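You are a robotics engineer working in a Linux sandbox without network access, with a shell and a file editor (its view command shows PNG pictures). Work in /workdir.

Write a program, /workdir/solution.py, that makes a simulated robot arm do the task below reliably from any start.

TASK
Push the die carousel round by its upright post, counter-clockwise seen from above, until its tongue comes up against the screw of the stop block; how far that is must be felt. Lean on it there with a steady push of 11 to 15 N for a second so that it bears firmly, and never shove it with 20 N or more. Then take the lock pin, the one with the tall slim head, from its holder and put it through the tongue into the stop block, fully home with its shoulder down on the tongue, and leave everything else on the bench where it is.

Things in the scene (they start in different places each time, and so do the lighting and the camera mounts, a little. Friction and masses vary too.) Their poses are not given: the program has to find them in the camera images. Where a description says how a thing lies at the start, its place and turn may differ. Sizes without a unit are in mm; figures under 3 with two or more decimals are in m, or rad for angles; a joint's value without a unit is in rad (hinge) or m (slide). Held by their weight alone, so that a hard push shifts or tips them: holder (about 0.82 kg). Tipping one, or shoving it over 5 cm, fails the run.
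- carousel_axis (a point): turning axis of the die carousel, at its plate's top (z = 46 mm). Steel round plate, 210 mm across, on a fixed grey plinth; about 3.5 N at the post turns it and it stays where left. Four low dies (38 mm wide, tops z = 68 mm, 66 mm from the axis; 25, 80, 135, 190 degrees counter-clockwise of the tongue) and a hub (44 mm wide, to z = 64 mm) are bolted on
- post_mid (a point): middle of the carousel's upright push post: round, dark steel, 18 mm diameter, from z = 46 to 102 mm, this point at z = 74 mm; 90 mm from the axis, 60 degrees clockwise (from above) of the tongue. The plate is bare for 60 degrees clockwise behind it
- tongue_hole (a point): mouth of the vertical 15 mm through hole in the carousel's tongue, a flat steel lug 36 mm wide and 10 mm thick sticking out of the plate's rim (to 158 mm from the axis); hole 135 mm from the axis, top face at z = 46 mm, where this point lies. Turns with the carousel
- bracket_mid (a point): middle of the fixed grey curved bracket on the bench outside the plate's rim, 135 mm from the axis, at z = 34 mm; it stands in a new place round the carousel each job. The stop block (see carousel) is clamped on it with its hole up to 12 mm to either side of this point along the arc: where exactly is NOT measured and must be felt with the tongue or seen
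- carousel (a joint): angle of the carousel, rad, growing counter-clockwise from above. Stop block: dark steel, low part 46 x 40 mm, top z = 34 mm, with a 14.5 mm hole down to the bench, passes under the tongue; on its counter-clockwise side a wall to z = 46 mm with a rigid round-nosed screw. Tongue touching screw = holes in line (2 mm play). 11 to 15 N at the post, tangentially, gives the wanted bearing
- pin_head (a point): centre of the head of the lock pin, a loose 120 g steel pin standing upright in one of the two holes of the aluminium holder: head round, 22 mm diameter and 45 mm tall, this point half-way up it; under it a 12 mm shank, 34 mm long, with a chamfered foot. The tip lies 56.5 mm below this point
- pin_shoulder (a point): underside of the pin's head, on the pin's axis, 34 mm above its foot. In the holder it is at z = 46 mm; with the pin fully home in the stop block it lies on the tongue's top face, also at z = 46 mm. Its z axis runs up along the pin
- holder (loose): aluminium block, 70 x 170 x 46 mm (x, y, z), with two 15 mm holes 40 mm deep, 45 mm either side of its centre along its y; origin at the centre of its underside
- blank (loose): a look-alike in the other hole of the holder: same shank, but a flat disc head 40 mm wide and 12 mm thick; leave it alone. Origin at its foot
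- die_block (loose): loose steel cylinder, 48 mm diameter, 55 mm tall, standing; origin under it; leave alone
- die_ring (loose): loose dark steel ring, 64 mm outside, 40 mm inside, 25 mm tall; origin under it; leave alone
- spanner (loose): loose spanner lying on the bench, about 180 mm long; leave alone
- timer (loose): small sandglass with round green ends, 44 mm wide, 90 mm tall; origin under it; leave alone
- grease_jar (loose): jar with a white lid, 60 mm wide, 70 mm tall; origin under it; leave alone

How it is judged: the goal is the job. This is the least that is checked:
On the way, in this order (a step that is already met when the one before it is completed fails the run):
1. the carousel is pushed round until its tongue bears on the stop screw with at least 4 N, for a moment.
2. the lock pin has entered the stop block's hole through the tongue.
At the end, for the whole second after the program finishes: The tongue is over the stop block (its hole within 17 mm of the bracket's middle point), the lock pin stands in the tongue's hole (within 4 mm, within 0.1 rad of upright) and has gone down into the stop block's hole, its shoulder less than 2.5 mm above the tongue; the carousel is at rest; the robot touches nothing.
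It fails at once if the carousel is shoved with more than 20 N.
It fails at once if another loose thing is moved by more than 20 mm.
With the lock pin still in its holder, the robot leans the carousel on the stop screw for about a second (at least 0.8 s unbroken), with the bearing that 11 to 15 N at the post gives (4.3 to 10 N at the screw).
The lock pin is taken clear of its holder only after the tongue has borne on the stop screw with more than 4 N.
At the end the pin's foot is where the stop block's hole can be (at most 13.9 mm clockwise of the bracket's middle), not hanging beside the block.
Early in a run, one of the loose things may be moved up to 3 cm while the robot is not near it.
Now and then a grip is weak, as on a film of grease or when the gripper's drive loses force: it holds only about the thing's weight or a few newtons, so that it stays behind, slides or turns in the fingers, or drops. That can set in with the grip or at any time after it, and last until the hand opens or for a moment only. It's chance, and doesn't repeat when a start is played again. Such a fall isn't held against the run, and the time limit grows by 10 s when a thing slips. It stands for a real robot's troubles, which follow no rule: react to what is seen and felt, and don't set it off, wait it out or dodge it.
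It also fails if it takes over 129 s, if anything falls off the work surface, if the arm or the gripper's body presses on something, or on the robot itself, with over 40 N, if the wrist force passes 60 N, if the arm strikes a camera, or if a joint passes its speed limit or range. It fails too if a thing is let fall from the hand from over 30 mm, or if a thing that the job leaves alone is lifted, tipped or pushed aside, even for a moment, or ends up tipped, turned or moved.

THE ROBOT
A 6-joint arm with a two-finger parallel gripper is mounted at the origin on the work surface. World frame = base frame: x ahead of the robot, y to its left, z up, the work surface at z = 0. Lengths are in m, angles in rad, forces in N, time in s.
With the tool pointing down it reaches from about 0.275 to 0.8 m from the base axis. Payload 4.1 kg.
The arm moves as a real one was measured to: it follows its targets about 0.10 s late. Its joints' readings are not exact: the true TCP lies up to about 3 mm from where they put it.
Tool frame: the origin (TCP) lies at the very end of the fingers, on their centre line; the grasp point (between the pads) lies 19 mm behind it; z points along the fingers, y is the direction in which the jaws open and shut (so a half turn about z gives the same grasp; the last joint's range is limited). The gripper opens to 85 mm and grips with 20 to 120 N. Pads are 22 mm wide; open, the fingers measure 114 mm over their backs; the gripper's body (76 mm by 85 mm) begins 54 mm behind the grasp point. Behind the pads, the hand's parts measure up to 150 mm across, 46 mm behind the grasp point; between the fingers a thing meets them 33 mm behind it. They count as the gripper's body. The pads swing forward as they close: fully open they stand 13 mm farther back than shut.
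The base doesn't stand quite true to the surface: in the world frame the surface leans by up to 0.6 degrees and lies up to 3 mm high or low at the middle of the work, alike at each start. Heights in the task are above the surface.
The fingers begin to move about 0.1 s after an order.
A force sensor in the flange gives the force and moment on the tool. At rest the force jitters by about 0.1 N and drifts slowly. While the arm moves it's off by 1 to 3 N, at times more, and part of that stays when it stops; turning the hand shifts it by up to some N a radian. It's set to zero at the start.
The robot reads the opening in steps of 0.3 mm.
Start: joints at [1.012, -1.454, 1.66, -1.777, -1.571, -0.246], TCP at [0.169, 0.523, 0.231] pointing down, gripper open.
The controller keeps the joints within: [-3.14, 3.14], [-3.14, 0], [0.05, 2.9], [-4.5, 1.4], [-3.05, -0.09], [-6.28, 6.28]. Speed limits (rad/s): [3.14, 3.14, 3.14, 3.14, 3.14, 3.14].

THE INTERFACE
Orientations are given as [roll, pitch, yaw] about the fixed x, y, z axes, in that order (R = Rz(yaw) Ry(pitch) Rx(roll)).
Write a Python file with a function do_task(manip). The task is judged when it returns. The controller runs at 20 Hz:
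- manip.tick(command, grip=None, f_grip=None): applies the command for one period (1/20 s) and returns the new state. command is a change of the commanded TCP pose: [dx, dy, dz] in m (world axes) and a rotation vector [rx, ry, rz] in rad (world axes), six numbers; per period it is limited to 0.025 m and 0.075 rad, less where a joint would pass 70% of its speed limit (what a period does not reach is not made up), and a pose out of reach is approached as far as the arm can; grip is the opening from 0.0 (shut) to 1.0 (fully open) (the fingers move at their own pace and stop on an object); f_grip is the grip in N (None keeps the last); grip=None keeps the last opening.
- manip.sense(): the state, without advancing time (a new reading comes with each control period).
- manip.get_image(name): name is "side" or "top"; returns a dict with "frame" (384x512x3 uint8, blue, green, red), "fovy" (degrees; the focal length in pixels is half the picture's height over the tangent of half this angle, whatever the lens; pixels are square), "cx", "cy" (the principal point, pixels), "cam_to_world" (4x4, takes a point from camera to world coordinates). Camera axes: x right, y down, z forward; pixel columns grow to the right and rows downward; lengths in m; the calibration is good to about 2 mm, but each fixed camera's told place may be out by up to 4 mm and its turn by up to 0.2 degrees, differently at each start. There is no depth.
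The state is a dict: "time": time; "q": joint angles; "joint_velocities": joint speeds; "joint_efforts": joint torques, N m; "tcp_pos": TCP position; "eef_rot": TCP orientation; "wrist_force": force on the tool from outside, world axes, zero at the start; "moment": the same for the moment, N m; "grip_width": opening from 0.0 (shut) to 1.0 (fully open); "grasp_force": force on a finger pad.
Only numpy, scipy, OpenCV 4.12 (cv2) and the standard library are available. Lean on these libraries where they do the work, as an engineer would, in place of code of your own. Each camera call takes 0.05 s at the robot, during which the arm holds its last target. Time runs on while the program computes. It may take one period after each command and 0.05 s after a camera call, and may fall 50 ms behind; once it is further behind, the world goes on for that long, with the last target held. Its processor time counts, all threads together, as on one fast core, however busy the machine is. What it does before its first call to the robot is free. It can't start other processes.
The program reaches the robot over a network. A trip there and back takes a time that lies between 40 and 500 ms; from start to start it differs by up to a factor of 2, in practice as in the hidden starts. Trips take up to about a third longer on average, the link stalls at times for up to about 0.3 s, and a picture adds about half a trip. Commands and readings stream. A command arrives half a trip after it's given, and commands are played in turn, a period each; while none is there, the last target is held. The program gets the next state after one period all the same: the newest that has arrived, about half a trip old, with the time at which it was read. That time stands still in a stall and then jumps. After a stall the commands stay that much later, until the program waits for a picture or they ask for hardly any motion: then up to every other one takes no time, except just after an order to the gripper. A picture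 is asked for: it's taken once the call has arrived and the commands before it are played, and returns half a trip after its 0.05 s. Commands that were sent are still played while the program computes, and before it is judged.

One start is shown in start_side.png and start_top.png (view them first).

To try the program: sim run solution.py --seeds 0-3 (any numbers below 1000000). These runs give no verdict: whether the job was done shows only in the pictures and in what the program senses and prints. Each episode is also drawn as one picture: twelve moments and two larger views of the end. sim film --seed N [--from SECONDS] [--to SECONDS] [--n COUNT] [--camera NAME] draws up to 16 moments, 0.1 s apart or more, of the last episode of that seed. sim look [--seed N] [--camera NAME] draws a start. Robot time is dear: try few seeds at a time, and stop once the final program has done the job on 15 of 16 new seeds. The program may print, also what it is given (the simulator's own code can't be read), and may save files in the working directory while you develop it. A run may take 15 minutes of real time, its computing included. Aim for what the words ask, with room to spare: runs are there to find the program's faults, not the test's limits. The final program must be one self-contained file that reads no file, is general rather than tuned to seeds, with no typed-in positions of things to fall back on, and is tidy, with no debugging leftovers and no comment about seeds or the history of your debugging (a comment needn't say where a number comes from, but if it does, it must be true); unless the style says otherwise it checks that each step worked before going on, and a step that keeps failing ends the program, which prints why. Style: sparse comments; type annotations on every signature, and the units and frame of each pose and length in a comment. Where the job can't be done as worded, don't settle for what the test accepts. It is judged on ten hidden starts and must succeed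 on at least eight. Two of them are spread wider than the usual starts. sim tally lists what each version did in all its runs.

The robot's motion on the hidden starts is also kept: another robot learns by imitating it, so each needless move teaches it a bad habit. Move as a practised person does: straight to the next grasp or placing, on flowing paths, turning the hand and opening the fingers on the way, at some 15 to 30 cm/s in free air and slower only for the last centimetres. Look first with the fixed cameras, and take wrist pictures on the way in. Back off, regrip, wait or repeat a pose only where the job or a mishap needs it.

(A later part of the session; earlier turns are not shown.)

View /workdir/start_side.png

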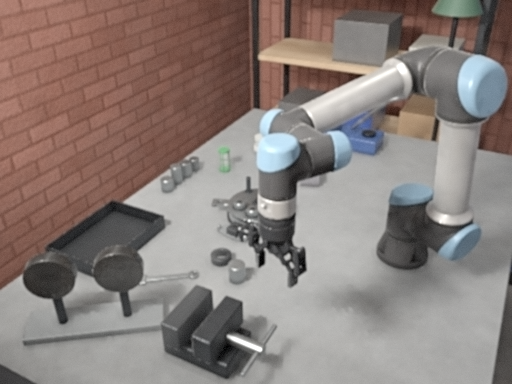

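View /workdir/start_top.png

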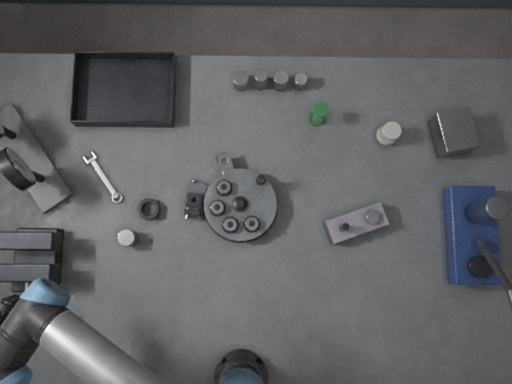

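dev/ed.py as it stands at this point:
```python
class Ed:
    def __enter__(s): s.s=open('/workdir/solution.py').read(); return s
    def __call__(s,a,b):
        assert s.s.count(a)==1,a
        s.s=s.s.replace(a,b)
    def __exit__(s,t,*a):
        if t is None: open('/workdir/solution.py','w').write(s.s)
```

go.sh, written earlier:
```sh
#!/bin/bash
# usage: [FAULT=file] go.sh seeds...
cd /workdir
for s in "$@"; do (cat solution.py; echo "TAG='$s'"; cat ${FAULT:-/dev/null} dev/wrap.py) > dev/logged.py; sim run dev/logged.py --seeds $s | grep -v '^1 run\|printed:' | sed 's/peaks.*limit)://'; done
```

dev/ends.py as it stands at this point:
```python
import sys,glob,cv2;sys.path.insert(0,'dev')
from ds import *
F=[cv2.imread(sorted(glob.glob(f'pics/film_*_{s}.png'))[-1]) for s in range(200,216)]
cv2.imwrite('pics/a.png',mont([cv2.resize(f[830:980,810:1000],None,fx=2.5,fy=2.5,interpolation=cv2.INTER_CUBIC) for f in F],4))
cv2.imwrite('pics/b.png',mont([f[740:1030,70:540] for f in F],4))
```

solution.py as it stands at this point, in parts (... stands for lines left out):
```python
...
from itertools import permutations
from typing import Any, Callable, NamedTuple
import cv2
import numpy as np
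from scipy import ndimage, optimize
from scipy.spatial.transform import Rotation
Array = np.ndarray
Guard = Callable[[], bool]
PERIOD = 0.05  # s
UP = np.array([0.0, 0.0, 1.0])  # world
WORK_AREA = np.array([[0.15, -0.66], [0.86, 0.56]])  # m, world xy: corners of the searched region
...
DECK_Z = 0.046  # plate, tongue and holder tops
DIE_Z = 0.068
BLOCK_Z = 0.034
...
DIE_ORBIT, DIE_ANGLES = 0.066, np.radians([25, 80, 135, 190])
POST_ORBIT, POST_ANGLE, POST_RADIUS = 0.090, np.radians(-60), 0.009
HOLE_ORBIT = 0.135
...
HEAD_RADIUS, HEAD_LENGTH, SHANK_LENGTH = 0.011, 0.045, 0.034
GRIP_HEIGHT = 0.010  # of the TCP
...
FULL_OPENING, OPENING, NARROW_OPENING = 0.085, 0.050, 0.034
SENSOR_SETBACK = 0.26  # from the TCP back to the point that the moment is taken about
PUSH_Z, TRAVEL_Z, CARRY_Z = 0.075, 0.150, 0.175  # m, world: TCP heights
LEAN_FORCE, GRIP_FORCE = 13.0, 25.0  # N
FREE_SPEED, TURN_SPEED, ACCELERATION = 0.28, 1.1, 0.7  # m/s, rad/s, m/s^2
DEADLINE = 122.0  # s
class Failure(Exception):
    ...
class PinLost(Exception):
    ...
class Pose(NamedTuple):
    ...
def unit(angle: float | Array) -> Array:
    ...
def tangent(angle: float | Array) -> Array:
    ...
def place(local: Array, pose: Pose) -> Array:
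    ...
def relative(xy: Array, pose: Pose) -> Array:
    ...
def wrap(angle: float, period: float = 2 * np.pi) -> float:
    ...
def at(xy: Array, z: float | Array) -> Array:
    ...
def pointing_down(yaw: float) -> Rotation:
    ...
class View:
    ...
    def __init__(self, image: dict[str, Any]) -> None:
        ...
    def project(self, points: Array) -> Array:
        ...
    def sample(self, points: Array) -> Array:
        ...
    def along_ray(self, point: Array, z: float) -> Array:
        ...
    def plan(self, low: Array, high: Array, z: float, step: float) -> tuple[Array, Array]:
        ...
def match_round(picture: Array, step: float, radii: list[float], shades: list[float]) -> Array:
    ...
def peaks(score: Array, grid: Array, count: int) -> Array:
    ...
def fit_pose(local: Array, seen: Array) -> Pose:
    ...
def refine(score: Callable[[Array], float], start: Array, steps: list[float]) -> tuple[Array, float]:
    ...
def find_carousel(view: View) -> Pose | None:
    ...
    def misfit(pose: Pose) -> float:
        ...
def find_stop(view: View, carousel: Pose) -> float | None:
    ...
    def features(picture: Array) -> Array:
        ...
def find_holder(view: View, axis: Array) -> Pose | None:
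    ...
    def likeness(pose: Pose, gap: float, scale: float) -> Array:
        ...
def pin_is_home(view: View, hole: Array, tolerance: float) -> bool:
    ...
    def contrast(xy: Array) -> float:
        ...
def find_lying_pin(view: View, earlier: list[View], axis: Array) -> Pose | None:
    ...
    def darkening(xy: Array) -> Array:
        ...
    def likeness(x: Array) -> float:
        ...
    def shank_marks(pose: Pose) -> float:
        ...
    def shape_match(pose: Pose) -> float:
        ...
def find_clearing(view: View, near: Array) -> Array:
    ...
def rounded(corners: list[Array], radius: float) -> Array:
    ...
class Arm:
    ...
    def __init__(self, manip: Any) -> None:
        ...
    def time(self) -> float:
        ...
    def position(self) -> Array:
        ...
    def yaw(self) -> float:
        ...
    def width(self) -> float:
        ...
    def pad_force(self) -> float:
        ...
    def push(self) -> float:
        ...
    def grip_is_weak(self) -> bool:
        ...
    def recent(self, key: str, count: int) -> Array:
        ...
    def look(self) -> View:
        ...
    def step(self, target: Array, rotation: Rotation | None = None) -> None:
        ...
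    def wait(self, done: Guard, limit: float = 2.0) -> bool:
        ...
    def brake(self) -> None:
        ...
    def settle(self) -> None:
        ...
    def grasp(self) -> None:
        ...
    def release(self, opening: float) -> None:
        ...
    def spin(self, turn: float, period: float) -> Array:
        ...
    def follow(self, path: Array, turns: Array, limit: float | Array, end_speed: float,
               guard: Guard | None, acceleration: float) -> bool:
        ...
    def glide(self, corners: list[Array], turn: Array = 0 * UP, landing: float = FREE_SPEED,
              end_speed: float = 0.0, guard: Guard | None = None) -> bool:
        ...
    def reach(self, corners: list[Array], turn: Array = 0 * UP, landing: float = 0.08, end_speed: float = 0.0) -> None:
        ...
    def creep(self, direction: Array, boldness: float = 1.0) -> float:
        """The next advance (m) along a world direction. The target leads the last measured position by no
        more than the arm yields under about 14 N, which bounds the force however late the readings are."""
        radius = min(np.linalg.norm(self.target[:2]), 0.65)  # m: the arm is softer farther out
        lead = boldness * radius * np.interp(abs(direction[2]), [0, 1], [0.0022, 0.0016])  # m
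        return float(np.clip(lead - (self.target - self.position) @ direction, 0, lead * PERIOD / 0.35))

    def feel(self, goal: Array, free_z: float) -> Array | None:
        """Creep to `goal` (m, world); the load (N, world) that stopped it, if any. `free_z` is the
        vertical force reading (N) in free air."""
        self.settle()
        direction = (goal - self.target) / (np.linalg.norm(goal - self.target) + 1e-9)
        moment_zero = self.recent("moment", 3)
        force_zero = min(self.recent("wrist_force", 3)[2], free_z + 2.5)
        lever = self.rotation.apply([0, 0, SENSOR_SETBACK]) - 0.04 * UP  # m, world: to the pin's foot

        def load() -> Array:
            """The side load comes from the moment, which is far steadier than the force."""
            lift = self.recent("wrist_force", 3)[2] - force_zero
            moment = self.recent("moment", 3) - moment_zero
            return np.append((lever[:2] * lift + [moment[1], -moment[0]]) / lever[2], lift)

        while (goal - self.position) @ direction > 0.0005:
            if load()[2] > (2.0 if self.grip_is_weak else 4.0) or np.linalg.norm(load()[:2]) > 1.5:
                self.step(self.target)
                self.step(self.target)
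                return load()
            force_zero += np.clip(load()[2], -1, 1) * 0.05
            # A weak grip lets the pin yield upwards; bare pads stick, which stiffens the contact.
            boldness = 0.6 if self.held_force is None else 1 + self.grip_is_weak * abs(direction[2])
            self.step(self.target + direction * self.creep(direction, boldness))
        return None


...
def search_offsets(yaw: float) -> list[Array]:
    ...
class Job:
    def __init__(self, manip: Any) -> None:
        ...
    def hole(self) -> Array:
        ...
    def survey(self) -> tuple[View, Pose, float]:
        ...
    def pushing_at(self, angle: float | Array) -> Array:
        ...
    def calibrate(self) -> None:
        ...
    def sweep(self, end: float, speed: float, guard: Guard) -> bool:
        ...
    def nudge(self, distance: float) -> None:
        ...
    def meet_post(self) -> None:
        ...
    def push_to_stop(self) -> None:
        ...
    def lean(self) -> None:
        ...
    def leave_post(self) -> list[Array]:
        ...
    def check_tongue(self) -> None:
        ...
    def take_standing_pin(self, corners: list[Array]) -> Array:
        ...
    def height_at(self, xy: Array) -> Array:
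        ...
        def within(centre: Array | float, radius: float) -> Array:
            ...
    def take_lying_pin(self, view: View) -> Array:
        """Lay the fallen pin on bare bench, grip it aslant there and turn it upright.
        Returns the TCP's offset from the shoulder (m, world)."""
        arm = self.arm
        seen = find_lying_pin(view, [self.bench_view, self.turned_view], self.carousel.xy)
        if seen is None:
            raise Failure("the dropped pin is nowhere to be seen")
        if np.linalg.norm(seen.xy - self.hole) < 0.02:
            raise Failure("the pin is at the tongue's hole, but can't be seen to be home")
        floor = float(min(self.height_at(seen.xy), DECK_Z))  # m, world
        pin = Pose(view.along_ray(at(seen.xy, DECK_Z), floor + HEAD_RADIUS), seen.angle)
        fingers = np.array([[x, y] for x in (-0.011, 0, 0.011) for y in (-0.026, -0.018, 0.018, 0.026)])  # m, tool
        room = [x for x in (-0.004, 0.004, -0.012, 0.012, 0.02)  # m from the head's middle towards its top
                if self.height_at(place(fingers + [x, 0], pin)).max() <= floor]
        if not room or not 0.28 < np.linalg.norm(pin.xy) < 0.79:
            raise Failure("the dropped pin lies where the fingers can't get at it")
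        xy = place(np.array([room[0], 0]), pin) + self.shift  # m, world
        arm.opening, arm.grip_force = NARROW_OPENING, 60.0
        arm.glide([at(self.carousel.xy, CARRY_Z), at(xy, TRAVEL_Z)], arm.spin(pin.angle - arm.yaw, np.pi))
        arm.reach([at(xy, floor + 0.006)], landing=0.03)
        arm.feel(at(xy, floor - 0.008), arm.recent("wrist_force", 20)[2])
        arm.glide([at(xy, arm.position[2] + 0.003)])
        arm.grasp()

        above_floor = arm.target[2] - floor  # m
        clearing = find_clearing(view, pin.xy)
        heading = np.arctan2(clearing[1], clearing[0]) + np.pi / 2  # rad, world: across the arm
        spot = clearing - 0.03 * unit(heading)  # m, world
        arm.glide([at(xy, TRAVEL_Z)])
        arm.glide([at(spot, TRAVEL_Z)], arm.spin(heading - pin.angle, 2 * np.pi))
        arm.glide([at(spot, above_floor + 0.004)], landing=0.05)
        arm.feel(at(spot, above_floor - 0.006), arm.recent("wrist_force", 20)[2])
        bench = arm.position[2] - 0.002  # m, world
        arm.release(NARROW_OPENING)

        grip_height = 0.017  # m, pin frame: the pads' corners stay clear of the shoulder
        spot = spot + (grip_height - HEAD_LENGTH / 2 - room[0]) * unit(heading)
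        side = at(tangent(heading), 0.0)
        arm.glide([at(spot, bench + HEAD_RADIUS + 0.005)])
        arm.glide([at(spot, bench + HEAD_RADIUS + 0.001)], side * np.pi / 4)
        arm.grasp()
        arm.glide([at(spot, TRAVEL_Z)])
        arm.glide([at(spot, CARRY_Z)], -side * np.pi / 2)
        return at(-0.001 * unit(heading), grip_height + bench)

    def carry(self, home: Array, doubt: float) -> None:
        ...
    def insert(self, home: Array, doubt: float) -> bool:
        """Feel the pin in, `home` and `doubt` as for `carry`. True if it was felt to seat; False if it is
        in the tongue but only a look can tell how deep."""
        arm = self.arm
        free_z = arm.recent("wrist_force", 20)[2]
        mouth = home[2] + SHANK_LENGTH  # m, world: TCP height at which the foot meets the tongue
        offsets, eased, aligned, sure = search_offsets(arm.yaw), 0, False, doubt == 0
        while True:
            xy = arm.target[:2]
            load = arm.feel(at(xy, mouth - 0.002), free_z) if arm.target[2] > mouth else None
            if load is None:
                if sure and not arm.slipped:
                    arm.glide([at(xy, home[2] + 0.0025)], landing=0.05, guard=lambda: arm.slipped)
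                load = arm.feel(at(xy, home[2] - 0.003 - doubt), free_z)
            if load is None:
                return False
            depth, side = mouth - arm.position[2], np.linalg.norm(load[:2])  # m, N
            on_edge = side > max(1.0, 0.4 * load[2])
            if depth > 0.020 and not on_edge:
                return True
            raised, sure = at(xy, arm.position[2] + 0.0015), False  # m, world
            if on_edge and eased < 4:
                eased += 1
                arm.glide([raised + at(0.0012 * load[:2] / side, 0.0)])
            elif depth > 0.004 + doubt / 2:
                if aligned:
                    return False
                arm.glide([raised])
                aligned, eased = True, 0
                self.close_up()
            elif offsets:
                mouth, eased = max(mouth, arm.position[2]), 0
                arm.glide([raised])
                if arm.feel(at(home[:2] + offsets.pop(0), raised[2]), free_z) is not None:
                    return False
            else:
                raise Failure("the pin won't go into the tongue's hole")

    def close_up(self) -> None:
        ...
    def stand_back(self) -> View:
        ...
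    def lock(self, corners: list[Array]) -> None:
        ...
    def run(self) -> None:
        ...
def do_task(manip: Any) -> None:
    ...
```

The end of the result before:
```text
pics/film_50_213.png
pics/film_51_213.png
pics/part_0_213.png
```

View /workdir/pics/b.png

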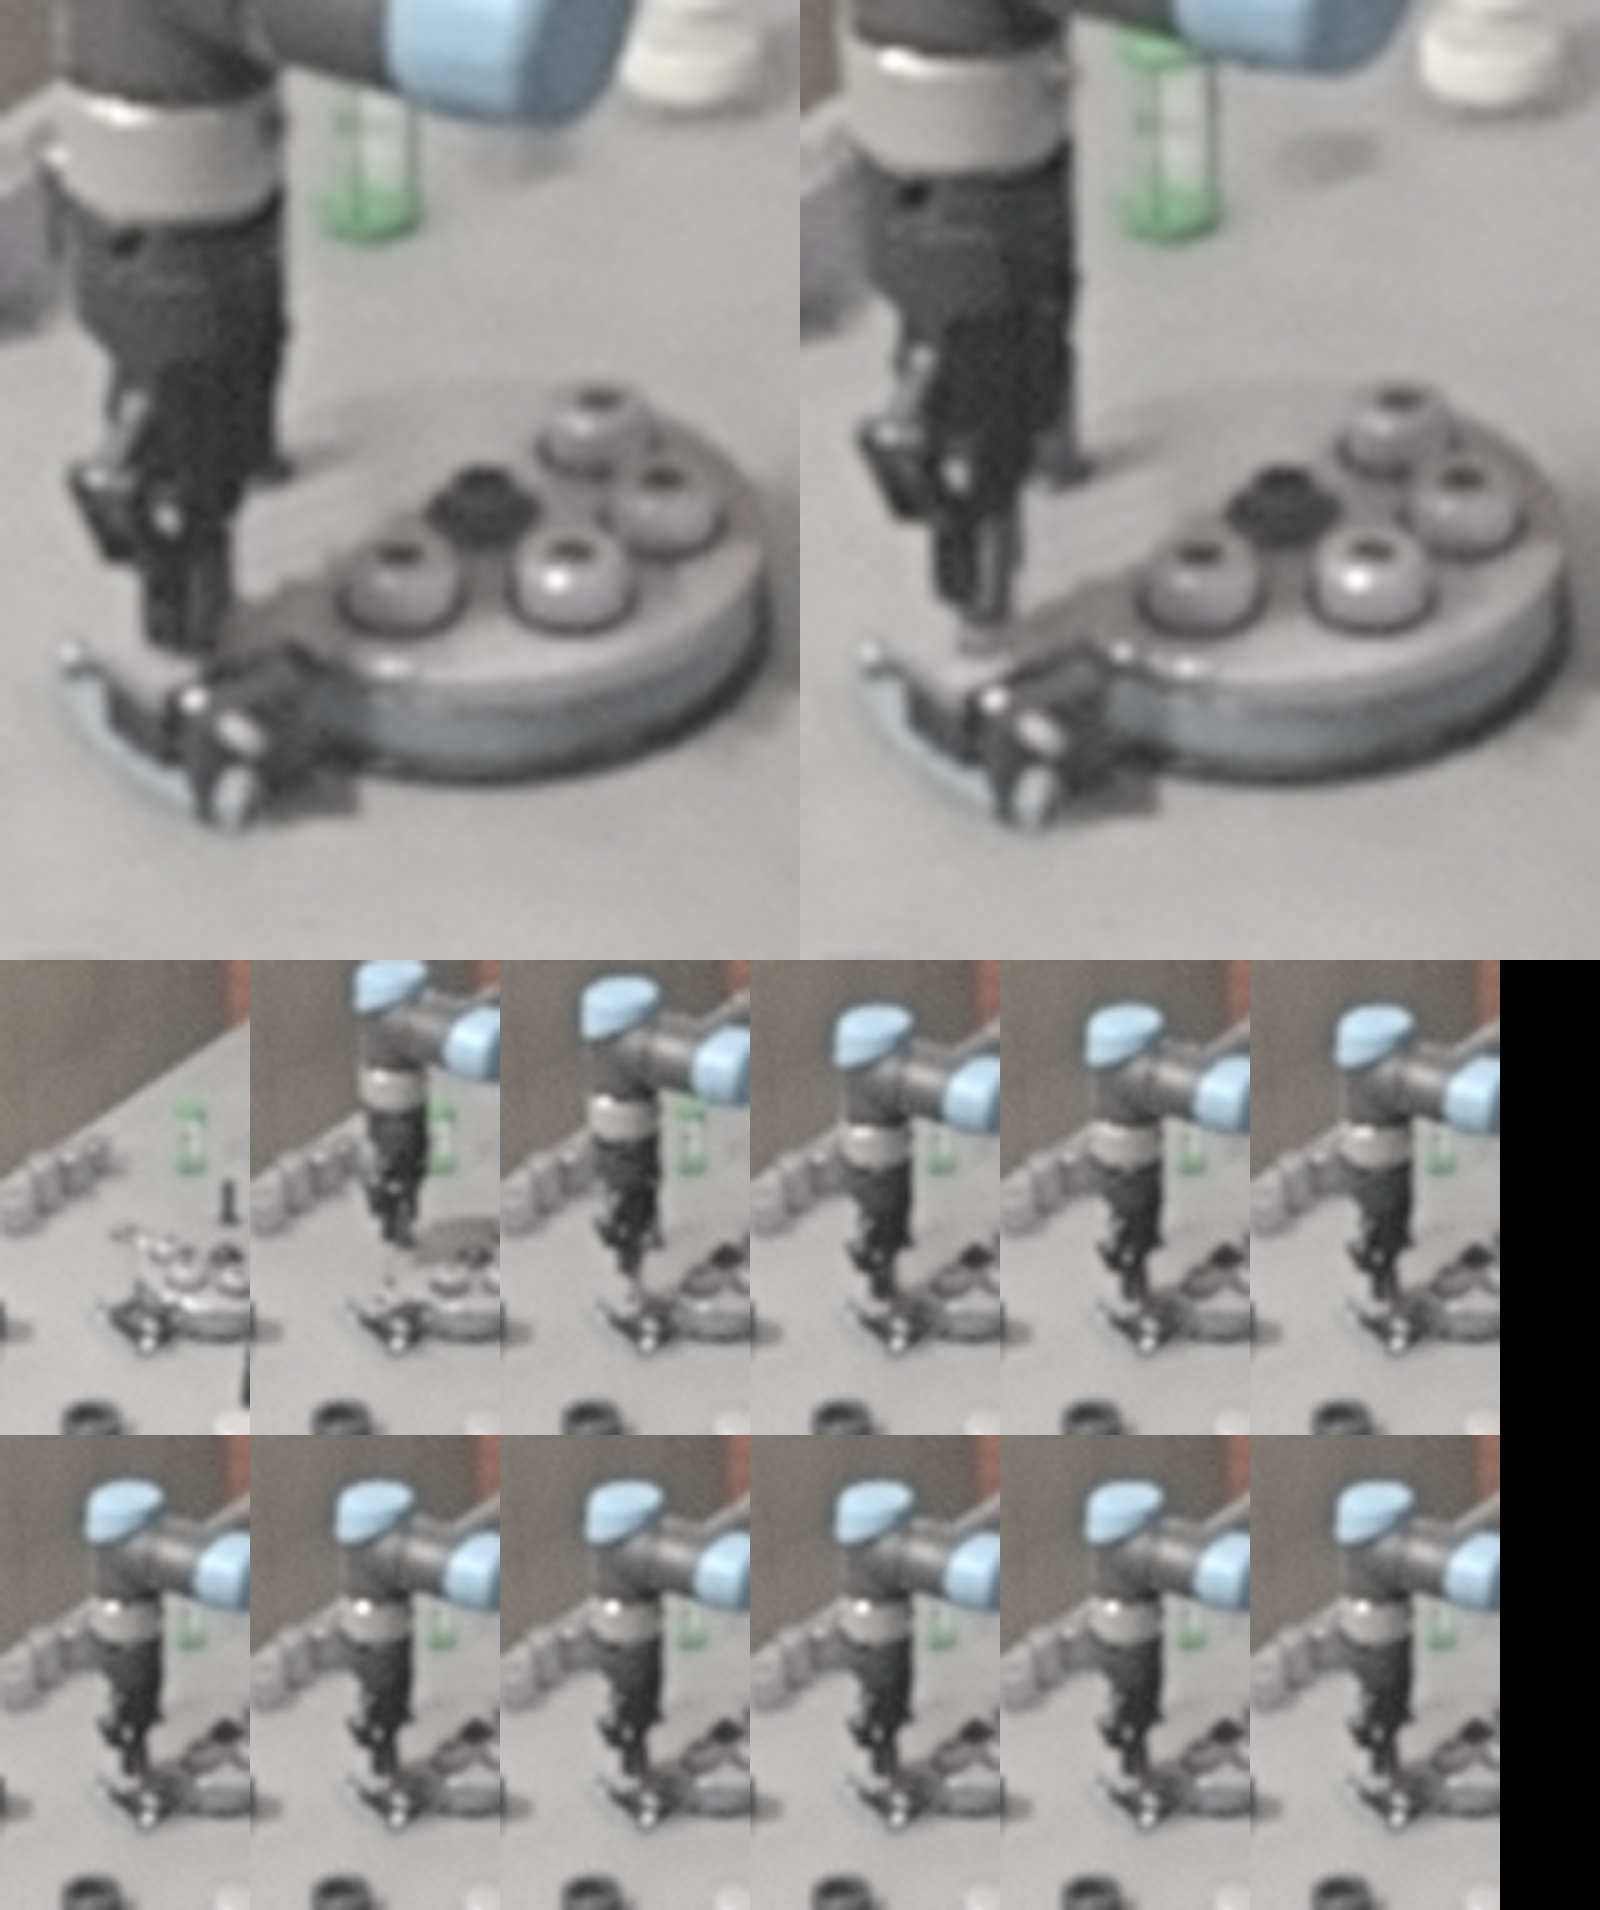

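```bash
cd /workdir; echo 'DEADLINE = 29.0' > dev/f_short.py; FAULT=dev/f_short.py dev/go.sh 213; python3 - <<'E'
import pickle,numpy as np
np.set_printoptions(precision=2,suppress=True,linewidth=200)
for l in pickle.load(open('data/last_213.pkl','rb'))['log'][::7]:
    if l[2]['time']>20.5:print(round(l[2]['time'],2),l[2]['tcp_pos']*1e3,(l[1]-l[2]['tcp_pos'])*1e3,l[2]['wrist_force'],l[2]['moment'],round(l[2]['grasp_force'],2))
E
```

```text
seed 213: ran (30.73 s, 0.1 s of it while the program computed)
   {'wrist_N': 13.09, 'joint_speed': 0.33}
    Leaned on the stop with 12.5 N.
    lean 12.5 N max 12.6 for 1.3 s shift [ 1.8 -3.8]
      feel t=22.9 [600.3 130.7  88.5] None  pad 27.1
      feel t=25.9 [600.9 130.8  56.8] [-2.4 -0.1  5.6]  pad 27.6
    Stopped: out of time.
seed 213 drawn, picture: /workdir/pics/film_52_213.png
20.69 [600.27 130.73  96.97] [ 0.1  -0.   -4.97] [ 4.06 -6.72 -1.44] [-0.07 -0.05 -0.  ] 27.05
21.05 [600.27 130.72  91.84] [ 0.1   0.01 -0.4 ] [ 4.18 -7.63 -1.52] [-0.07 -0.04 -0.01] 27.05
21.4 [600.28 130.73  91.61] [ 0.09  0.   -0.84] [ 4.4  -7.83 -1.39] [-0.08 -0.05 -0.02] 27.05
21.75 [600.27 130.75  90.76] [ 0.1  -0.02 -0.94] [ 4.11 -7.92 -0.81] [-0.08 -0.05 -0.01] 27.05
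22.1 [600.28 130.73  90.01] [ 0.09  0.   -0.85] [ 4.47 -7.86 -1.28] [-0.07 -0.04 -0.01] 27.05
22.45 [600.27 130.74  89.29] [ 0.1  -0.   -0.85] [ 4.19 -8.43 -0.84] [-0.09 -0.04 -0.01] 27.05
22.8 [600.32 130.74  88.53] [ 0.05 -0.   -0.9 ] [ 3.87 -7.49 -0.97] [-0.07 -0.14 -0.03] 27.05
23.15 [600.45 130.74  87.9 ] [ -0.08  -0.01 -13.91] [ 4.88 -7.03 -0.35] [ 0.01 -0.37 -0.01] 27.1
23.49 [600.61 130.76  80.46] [ -0.24  -0.03 -21.96] [ 6.89 -6.7  -0.52] [ 0.06 -0.84  0.01] 27.1
23.85 [600.72 130.76  62.85] [-0.35 -0.03 -4.35] [ 6.72 -6.92  0.11] [ 0.13 -1.25 -0.01] 27.15
24.2 [600.76 130.76  58.7 ] [-0.39 -0.03 -0.62] [ 8.04 -7.01 -0.39] [ 0.13 -1.25 -0.  ] 27.15
24.55 [600.78 130.76  58.6 ] [-0.4  -0.03 -0.9 ] [ 7.89 -6.84 -0.18] [ 0.12 -1.22 -0.  ] 27.15
24.9 [600.77 130.76  57.93] [-0.4  -0.03 -0.97] [ 8.39 -6.96 -0.34] [ 0.13 -1.26 -0.  ] 27.15
25.25 [600.79 130.77  57.39] [-0.41 -0.03 -0.84] [ 8.31 -6.57 -0.18] [ 0.12 -1.26  0.02] 27.15
25.6 [600.77 130.76  57.01] [-0.4  -0.03 -0.92] [ 8.25 -6.37 -0.02] [ 0.13 -1.25 -0.01] 27.15
25.95 [600.93 130.77  56.8 ] [-0.56 -0.04 -0.97] [ 6.34 -6.19  5.46] [ 0.12 -0.62  0.01] 27.57
26.3 [601.03 130.75  56.71] [-1.86 -0.09  1.58] [ 5.03 -6.28  9.52] [ 0.08 -0.19  0.01] 27.98
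26.65 [600.16 130.74  58.74] [-0.99 -0.08 -0.44] [14.16 -5.88 -2.72] [ 0.4  -3.05 -0.01] 26.95
27.0 [600.15 130.73  58.76] [-0.98 -0.06 -0.46] [13.78 -5.73 -2.99] [ 0.41 -3.12 -0.01] 26.93
27.35 [600.16 130.72  58.8 ] [-0.99 -0.05 -0.64] [13.93 -5.64 -2.55] [ 0.4  -3.11 -0.02] 26.93
27.7 [600.15 130.73  58.76] [-0.98 -0.06 -0.98] [13.95 -6.01 -2.74] [ 0.4  -3.12 -0.02] 26.93
28.05 [600.23 130.74  58.47] [-1.05 -0.07 -0.95] [12.74 -5.42  0.42] [ 0.38 -2.77 -0.02] 27.11
28.4 [600.24 130.73  58.36] [-1.07 -0.06 -0.94] [12.62 -5.79  0.26] [ 0.39 -2.79 -0.02] 27.11
28.75 [600.21 130.73  58.17] [-1.04 -0.06 -0.97] [12.97 -5.48  0.64] [ 0.37 -2.77 -0.  ] 27.12
```

```bash
cd /workdir; PYTHONPATH=dev python3 - <<'E'
from ed import Ed
with Ed() as rep:
    rep('''        return float(np.clip(lead - (self.target - self.position) @ direction, 0, lead * PERIOD / 0.35))
''','''        stuck = abs((self.position - self.readings[-20]["tcp_pos"]) @ direction) < 0.0002
        speeds = np.array([0.0004 * stuck, lead / 0.35])  # m/s
        return float(np.clip(lead - (self.target - self.position) @ direction, *speeds * PERIOD))

    def tare(self) -> Tare:
        return Tare(self.recent("wrist_force", 20)[2], self.recent("moment", 20))
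''')
    rep('''more than the arm yields under about 14 N, which bounds the force however late the readings are."""''','''more than the arm yields under about 14 N, however late the readings are; only after a second
        without progress does the lead slowly grow."""''')
    rep('''    def feel(self, goal: Array, free_z: float) -> Array | None:
        """Creep to `goal` (m, world); the load (N, world) that stopped it, if any. `free_z` is the
        vertical force reading (N) in free air."""''','''    def feel(self, goal: Array, tare: Tare) -> Array | None:
        """Creep to `goal` (m, world). Returns the load (N, world) that stopped it, if any."""''')
    rep('''        moment_zero = self.recent("moment", 3)
''','')
    rep('free_z + 2.5','tare.lift + 2.5')
    rep('- moment_zero','- tare.moment')
    rep('free_z = arm.recent("wrist_force", 20)[2]','tare = arm.tare()')
    rep.s=rep.s.replace('arm.recent("wrist_force", 20)[2]','arm.tare()').replace('free_z','tare')
    rep('''def unit(''','''class Tare(NamedTuple):
    """What the wrist sensor reads in free air."""
    lift: float  # N, world z
    moment: Array  # N m, world


def unit(''')
    rep('''            on_edge = side > max(1.0, 0.4 * load[2])
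            if depth > 0.020 and not on_edge:''','''            if depth > 0.020 and load[2] > side:''')
    rep('if on_edge and eased < 4:','if side > max(1.0, 0.4 * load[2]) and eased < 4:')
    rep('mouth - 0.002)','mouth - 0.0025)')
E
grep -n "free_z\|on_edge" solution.py; echo 'DEADLINE = 50.0' > dev/f_short.py; FAULT=dev/f_short.py dev/go.sh 213; FAULT=dev/f_drop.py dev/go.sh 19
```

```text
seed 213: ran (30.28 s, 0.05 s of it while the program computed)
   {'wrist_N': 13.09, 'joint_speed': 0.33}
    Leaned on the stop with 12.5 N.
    lean 12.5 N max 12.6 for 1.3 s shift [ 1.8 -3.8]
      feel t=23.1 [600.4 130.7  87.9] None  pad 27.1
      feel t=24.4 [600.8 130.8  58.7] [4.  0.7 0.3]  pad 27.1
      feel t=27.3 [601.8 131.   56.8] [-0.9  0.1  6.2]  pad 27.7
    Done: the pin is home.
seed 213 drawn, picture: /workdir/pics/film_53_213.png
seed 19: ran (69.91 s, 0.16 s of it while the program computed)
   {'wrist_N': 14.02, 'joint_speed': 0.45}
    Leaned on the stop with 12.8 N.
    lean 12.8 N max 12.8 for 2.0 s shift [-3.8 -4.4]
    The pin is not in the hand.
      feel t=30.0 [ 465.8 -147.7    2.4] [-3.4  1.9  8.3] slipped pad 5.0
      feel t=42.3 [ 308.6 -191.     6.1] [-0.8  1.2  9.2]  pad 60.2
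      feel t=54.1 [525.7 206.7  99.1] None  pad 58.8
      feel t=67.3 [526.  206.8  66. ] [-0.9  0.1  7.2]  pad 59.3
    Done: the pin is home.
seed 19 drawn, picture: /workdir/pics/film_54_19.png
```

```bash
cd /workdir; for r in 300-303 304-307 308-311 312-315; do sim run solution.py --seeds $r | grep -v 'printed:\|drawn\|^4 run' | sed 's/peaks.*limit)://'; done; sed -i 's/range(200,216)/range(300,316)/' dev/ends.py; python3 dev/ends.py; sim tally | tail -12
```

View /workdir/pics/a.png

```text
seed 300: ran (26.95 s)
   {'wrist_N': 13.51, 'joint_speed': 0.37}
    Leaned on the stop with 12.8 N.
    Done: the pin is home.
seed 301: ran (27.37 s)
   {'wrist_N': 14.39, 'joint_speed': 0.22}
    Leaned on the stop with 13.5 N.
    Done: the pin is home.
seed 302: ran (33.45 s)
   {'wrist_N': 15.81, 'joint_speed': 0.39}
    Leaned on the stop with 14.0 N.
    Done: the pin is home.
seed 303: ran (29.38 s)
   {'wrist_N': 13.6, 'joint_speed': 0.34}
    Leaned on the stop with 12.8 N.
    Done: the pin is home.
seed 304: ran (27.4 s)
   {'wrist_N': 14.0, 'joint_speed': 0.37}
    Leaned on the stop with 12.7 N.
    Done: the pin is home.
seed 305: ran (26.46 s)
   {'wrist_N': 13.77, 'joint_speed': 0.35}
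    Leaned on the stop with 13.0 N.
    Done: the pin is home.
seed 306: ran (27.42 s)
   {'wrist_N': 13.35, 'joint_speed': 0.4}
    Leaned on the stop with 12.8 N.
    Done: the pin is home.
seed 307: ran (28.18 s)
   {'wrist_N': 14.8, 'joint_speed': 0.46}
    Leaned on the stop with 13.3 N.
    Done: the pin is home.
seed 308: ran (27.52 s)
   {'wrist_N': 13.71, 'joint_speed': 0.44}
    Leaned on the stop with 13.0 N.
    Done: the pin is home.
seed 309: ran (30.97 s)
   {'wrist_N': 15.56, 'joint_speed': 0.44}
    Leaned on the stop with 13.5 N.
    Done: the pin is home.
seed 310: ran (28.53 s)
   {'wrist_N': 14.09, 'joint_speed': 0.52}
    Leaned on the stop with 12.4 N.
    Done: the pin is home.
seed 311: ran (36.37 s)
   {'wrist_N': 14.48, 'joint_speed': 0.46}
    Leaned on the stop with 13.2 N.
    The grip slipped on the way.
    Done: the pin is home.
seed 312: ran (30.07 s)
   {'wrist_N': 12.98, 'joint_speed': 0.27}
    Leaned on the stop with 12.2 N.
    Done: the pin is home.
seed 313: ran (27.77 s)
   {'wrist_N': 14.08, 'joint_speed': 0.35}
    Leaned on the stop with 13.1 N.
    Done: the pin is home.
seed 314: ran (42.93 s)
   {'wrist_N': 13.39, 'joint_speed': 0.37}
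    Leaned on the stop with 12.7 N.
    The grip slipped on the way.
    Done: the pin is home.
seed 315: ran (28.64 s)
   {'wrist_N': 14.85, 'joint_speed': 0.25}
    Leaned on the stop with 13.8 N.
    Done: the pin is home.
version 19, dev/logged.py: 1 runs, on seeds 12; peak wrist force 14 N, highest fall 105 mm, largest shift of a thing to be left alone 0 mm
version 20, dev/logged.py: 1 runs, on seeds 13; peak wrist force 15 N, highest fall 69 mm, largest shift of a thing to be left alone 0 mm
version 21, dev/logged.py: 1 runs, on seeds 15; peak wrist force 15 N, highest fall 0 mm, largest shift of a thing to be left alone 0 mm
version 22, dev/logged.py: 1 runs, on seeds 16; peak wrist force 15 N, highest fall 0 mm, largest shift of a thing to be left alone 0 mm
version 23, dev/logged.py: 1 runs, on seeds 17; peak wrist force 14 N, highest fall 0 mm, largest shift of a thing to be left alone 0 mm
version 24, dev/logged.py: 1 runs, on seeds 18; peak wrist force 16 N, highest fall 23 mm, largest shift of a thing to be left alone 0 mm
version 25, solution.py: 16 runs, on seeds 200-215; peak wrist force 15 N, highest fall 0 mm, largest shift of a thing to be left alone 0 mm
version 26, dev/logged.py: 1 runs, on seeds 213; peak wrist force 13 N, highest fall 0 mm, largest shift of a thing to be left alone 0 mm
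version 27, dev/logged.py: 1 runs, on seeds 213; peak wrist force 13 N, highest fall 0 mm, largest shift of a thing to be left alone 0 mm
version 28, dev/logged.py: 1 runs, on seeds 213; peak wrist force 13 N, highest fall 0 mm, largest shift of a thing to be left alone 0 mm
version 29, dev/logged.py: 1 runs, on seeds 19; peak wrist force 14 N, highest fall 90 mm, largest shift of a thing to be left alone 0 mm
version 30, solution.py as it stands: 16 runs, on seeds 300-315; peak wrist force 16 N, highest fall 0 mm, largest shift of a thing to be left alone 0 mm
```

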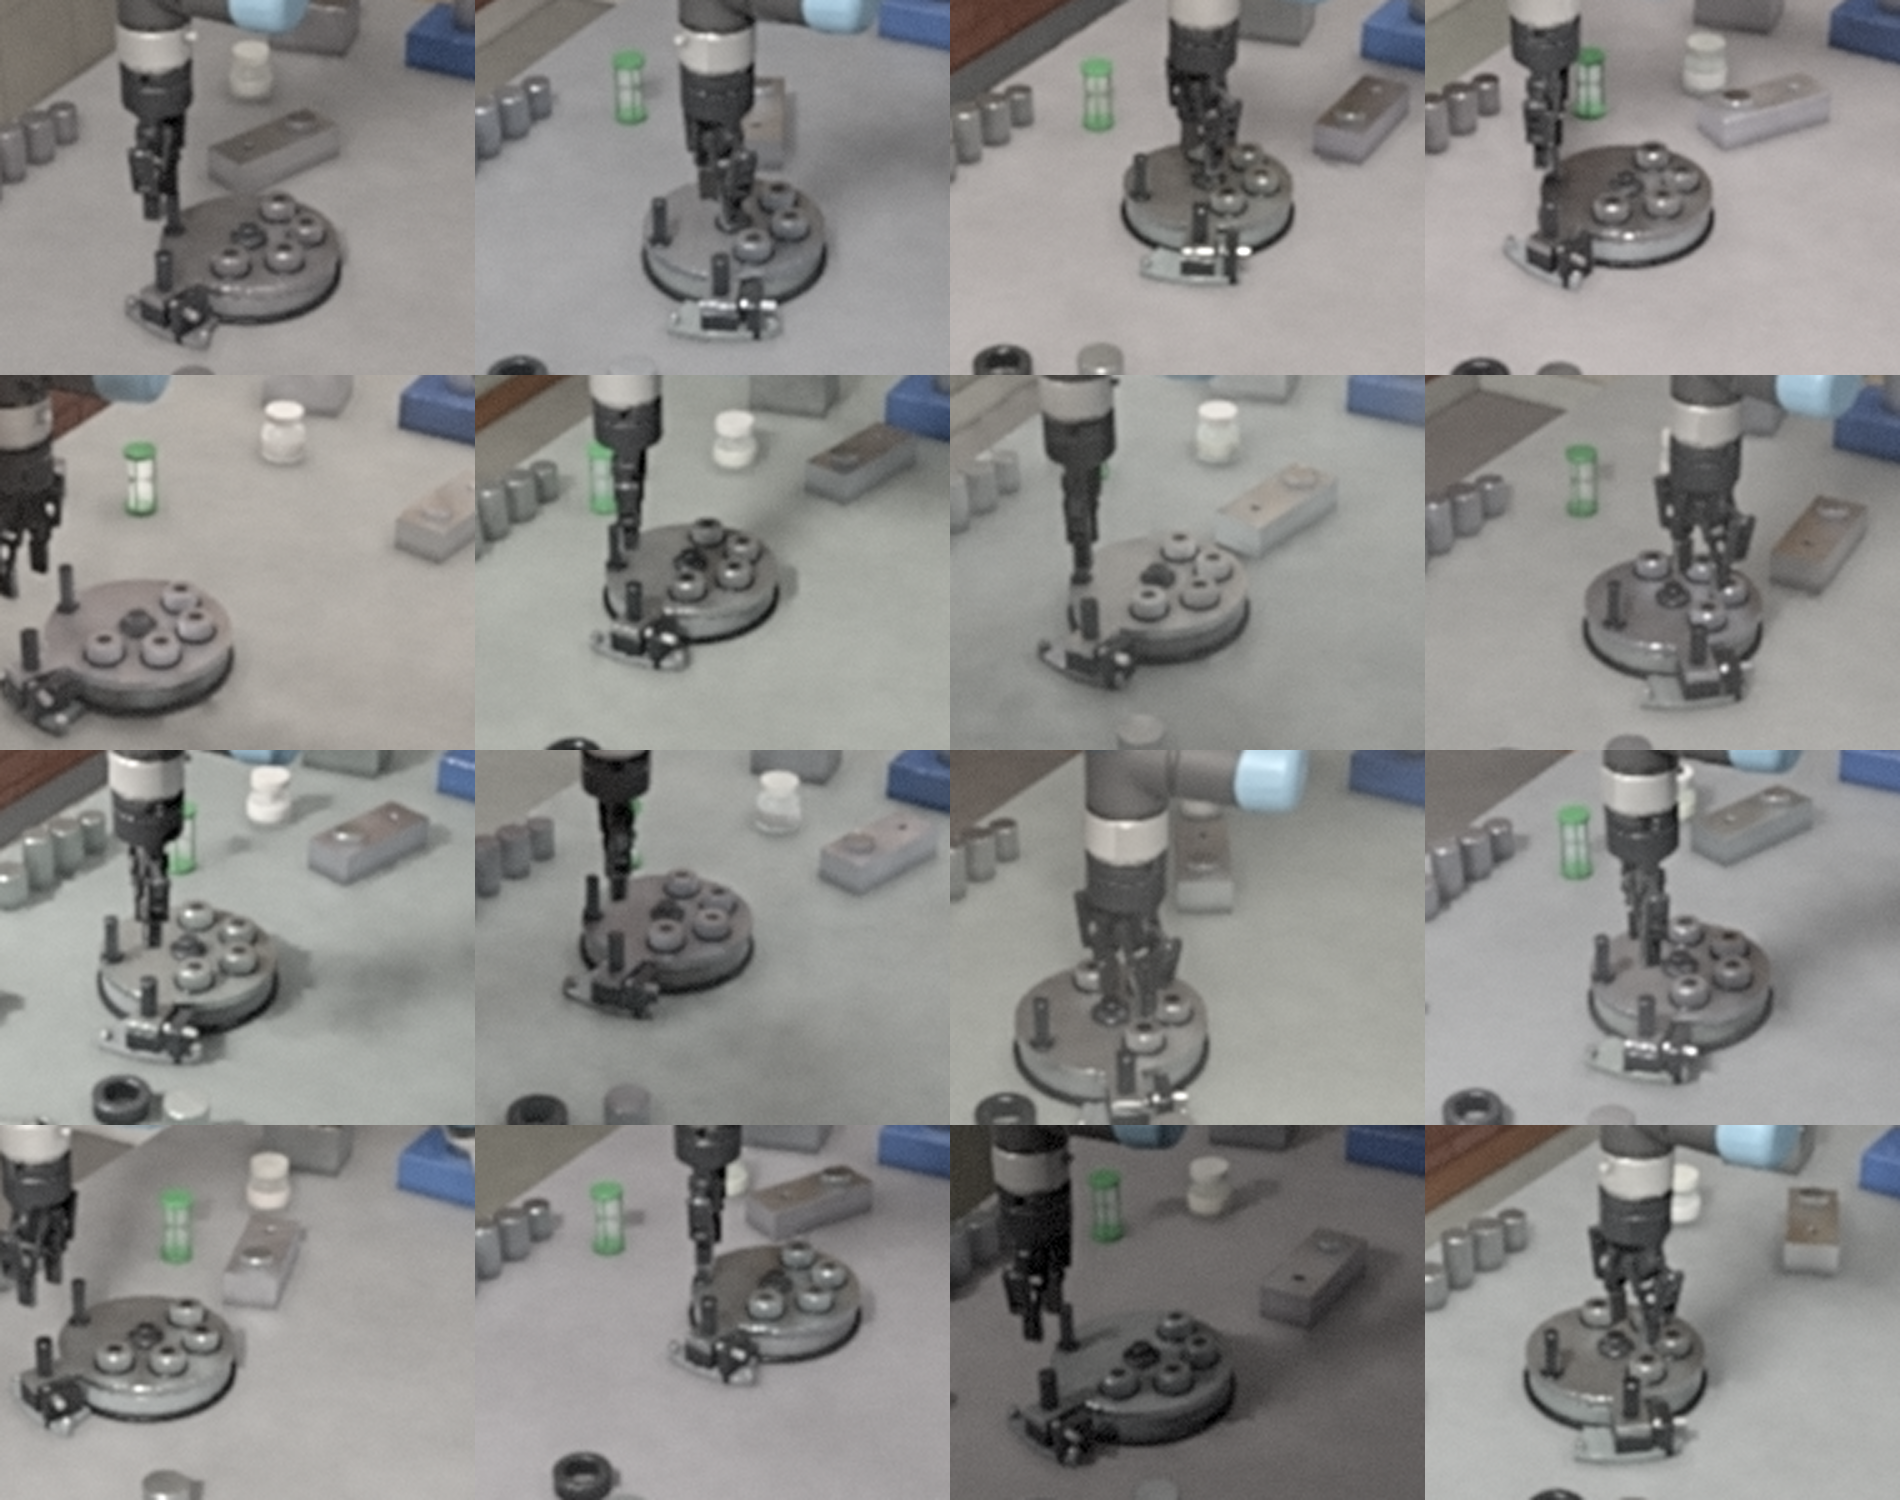

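```bash
cd /workdir; sim tally | head -18; grep -n "open(\|seed\|pickle" solution.py
```

```text
versions 1-18: 28 runs
version 19, dev/logged.py: 1 runs, on seeds 12; peak wrist force 14 N, highest fall 105 mm, largest shift of a thing to be left alone 0 mm
version 20, dev/logged.py: 1 runs, on seeds 13; peak wrist force 15 N, highest fall 69 mm, largest shift of a thing to be left alone 0 mm
version 21, dev/logged.py: 1 runs, on seeds 15; peak wrist force 15 N, highest fall 0 mm, largest shift of a thing to be left alone 0 mm
version 22, dev/logged.py: 1 runs, on seeds 16; peak wrist force 15 N, highest fall 0 mm, largest shift of a thing to be left alone 0 mm
version 23, dev/logged.py: 1 runs, on seeds 17; peak wrist force 14 N, highest fall 0 mm, largest shift of a thing to be left alone 0 mm
version 24, dev/logged.py: 1 runs, on seeds 18; peak wrist force 16 N, highest fall 23 mm, largest shift of a thing to be left alone 0 mm
version 25, solution.py: 16 runs, on seeds 200-215; peak wrist force 15 N, highest fall 0 mm, largest shift of a thing to be left alone 0 mm
version 26, dev/logged.py: 1 runs, on seeds 213; peak wrist force 13 N, highest fall 0 mm, largest shift of a thing to be left alone 0 mm
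version 27, dev/logged.py: 1 runs, on seeds 213; peak wrist force 13 N, highest fall 0 mm, largest shift of a thing to be left alone 0 mm
version 28, dev/logged.py: 1 runs, on seeds 213; peak wrist force 13 N, highest fall 0 mm, largest shift of a thing to be left alone 0 mm
version 29, dev/logged.py: 1 runs, on seeds 19; peak wrist force 14 N, highest fall 90 mm, largest shift of a thing to be left alone 0 mm
version 30, solution.py as it stands: 16 runs, on seeds 300-315; peak wrist force 16 N, highest fall 0 mm, largest shift of a thing to be left alone 0 mm
```

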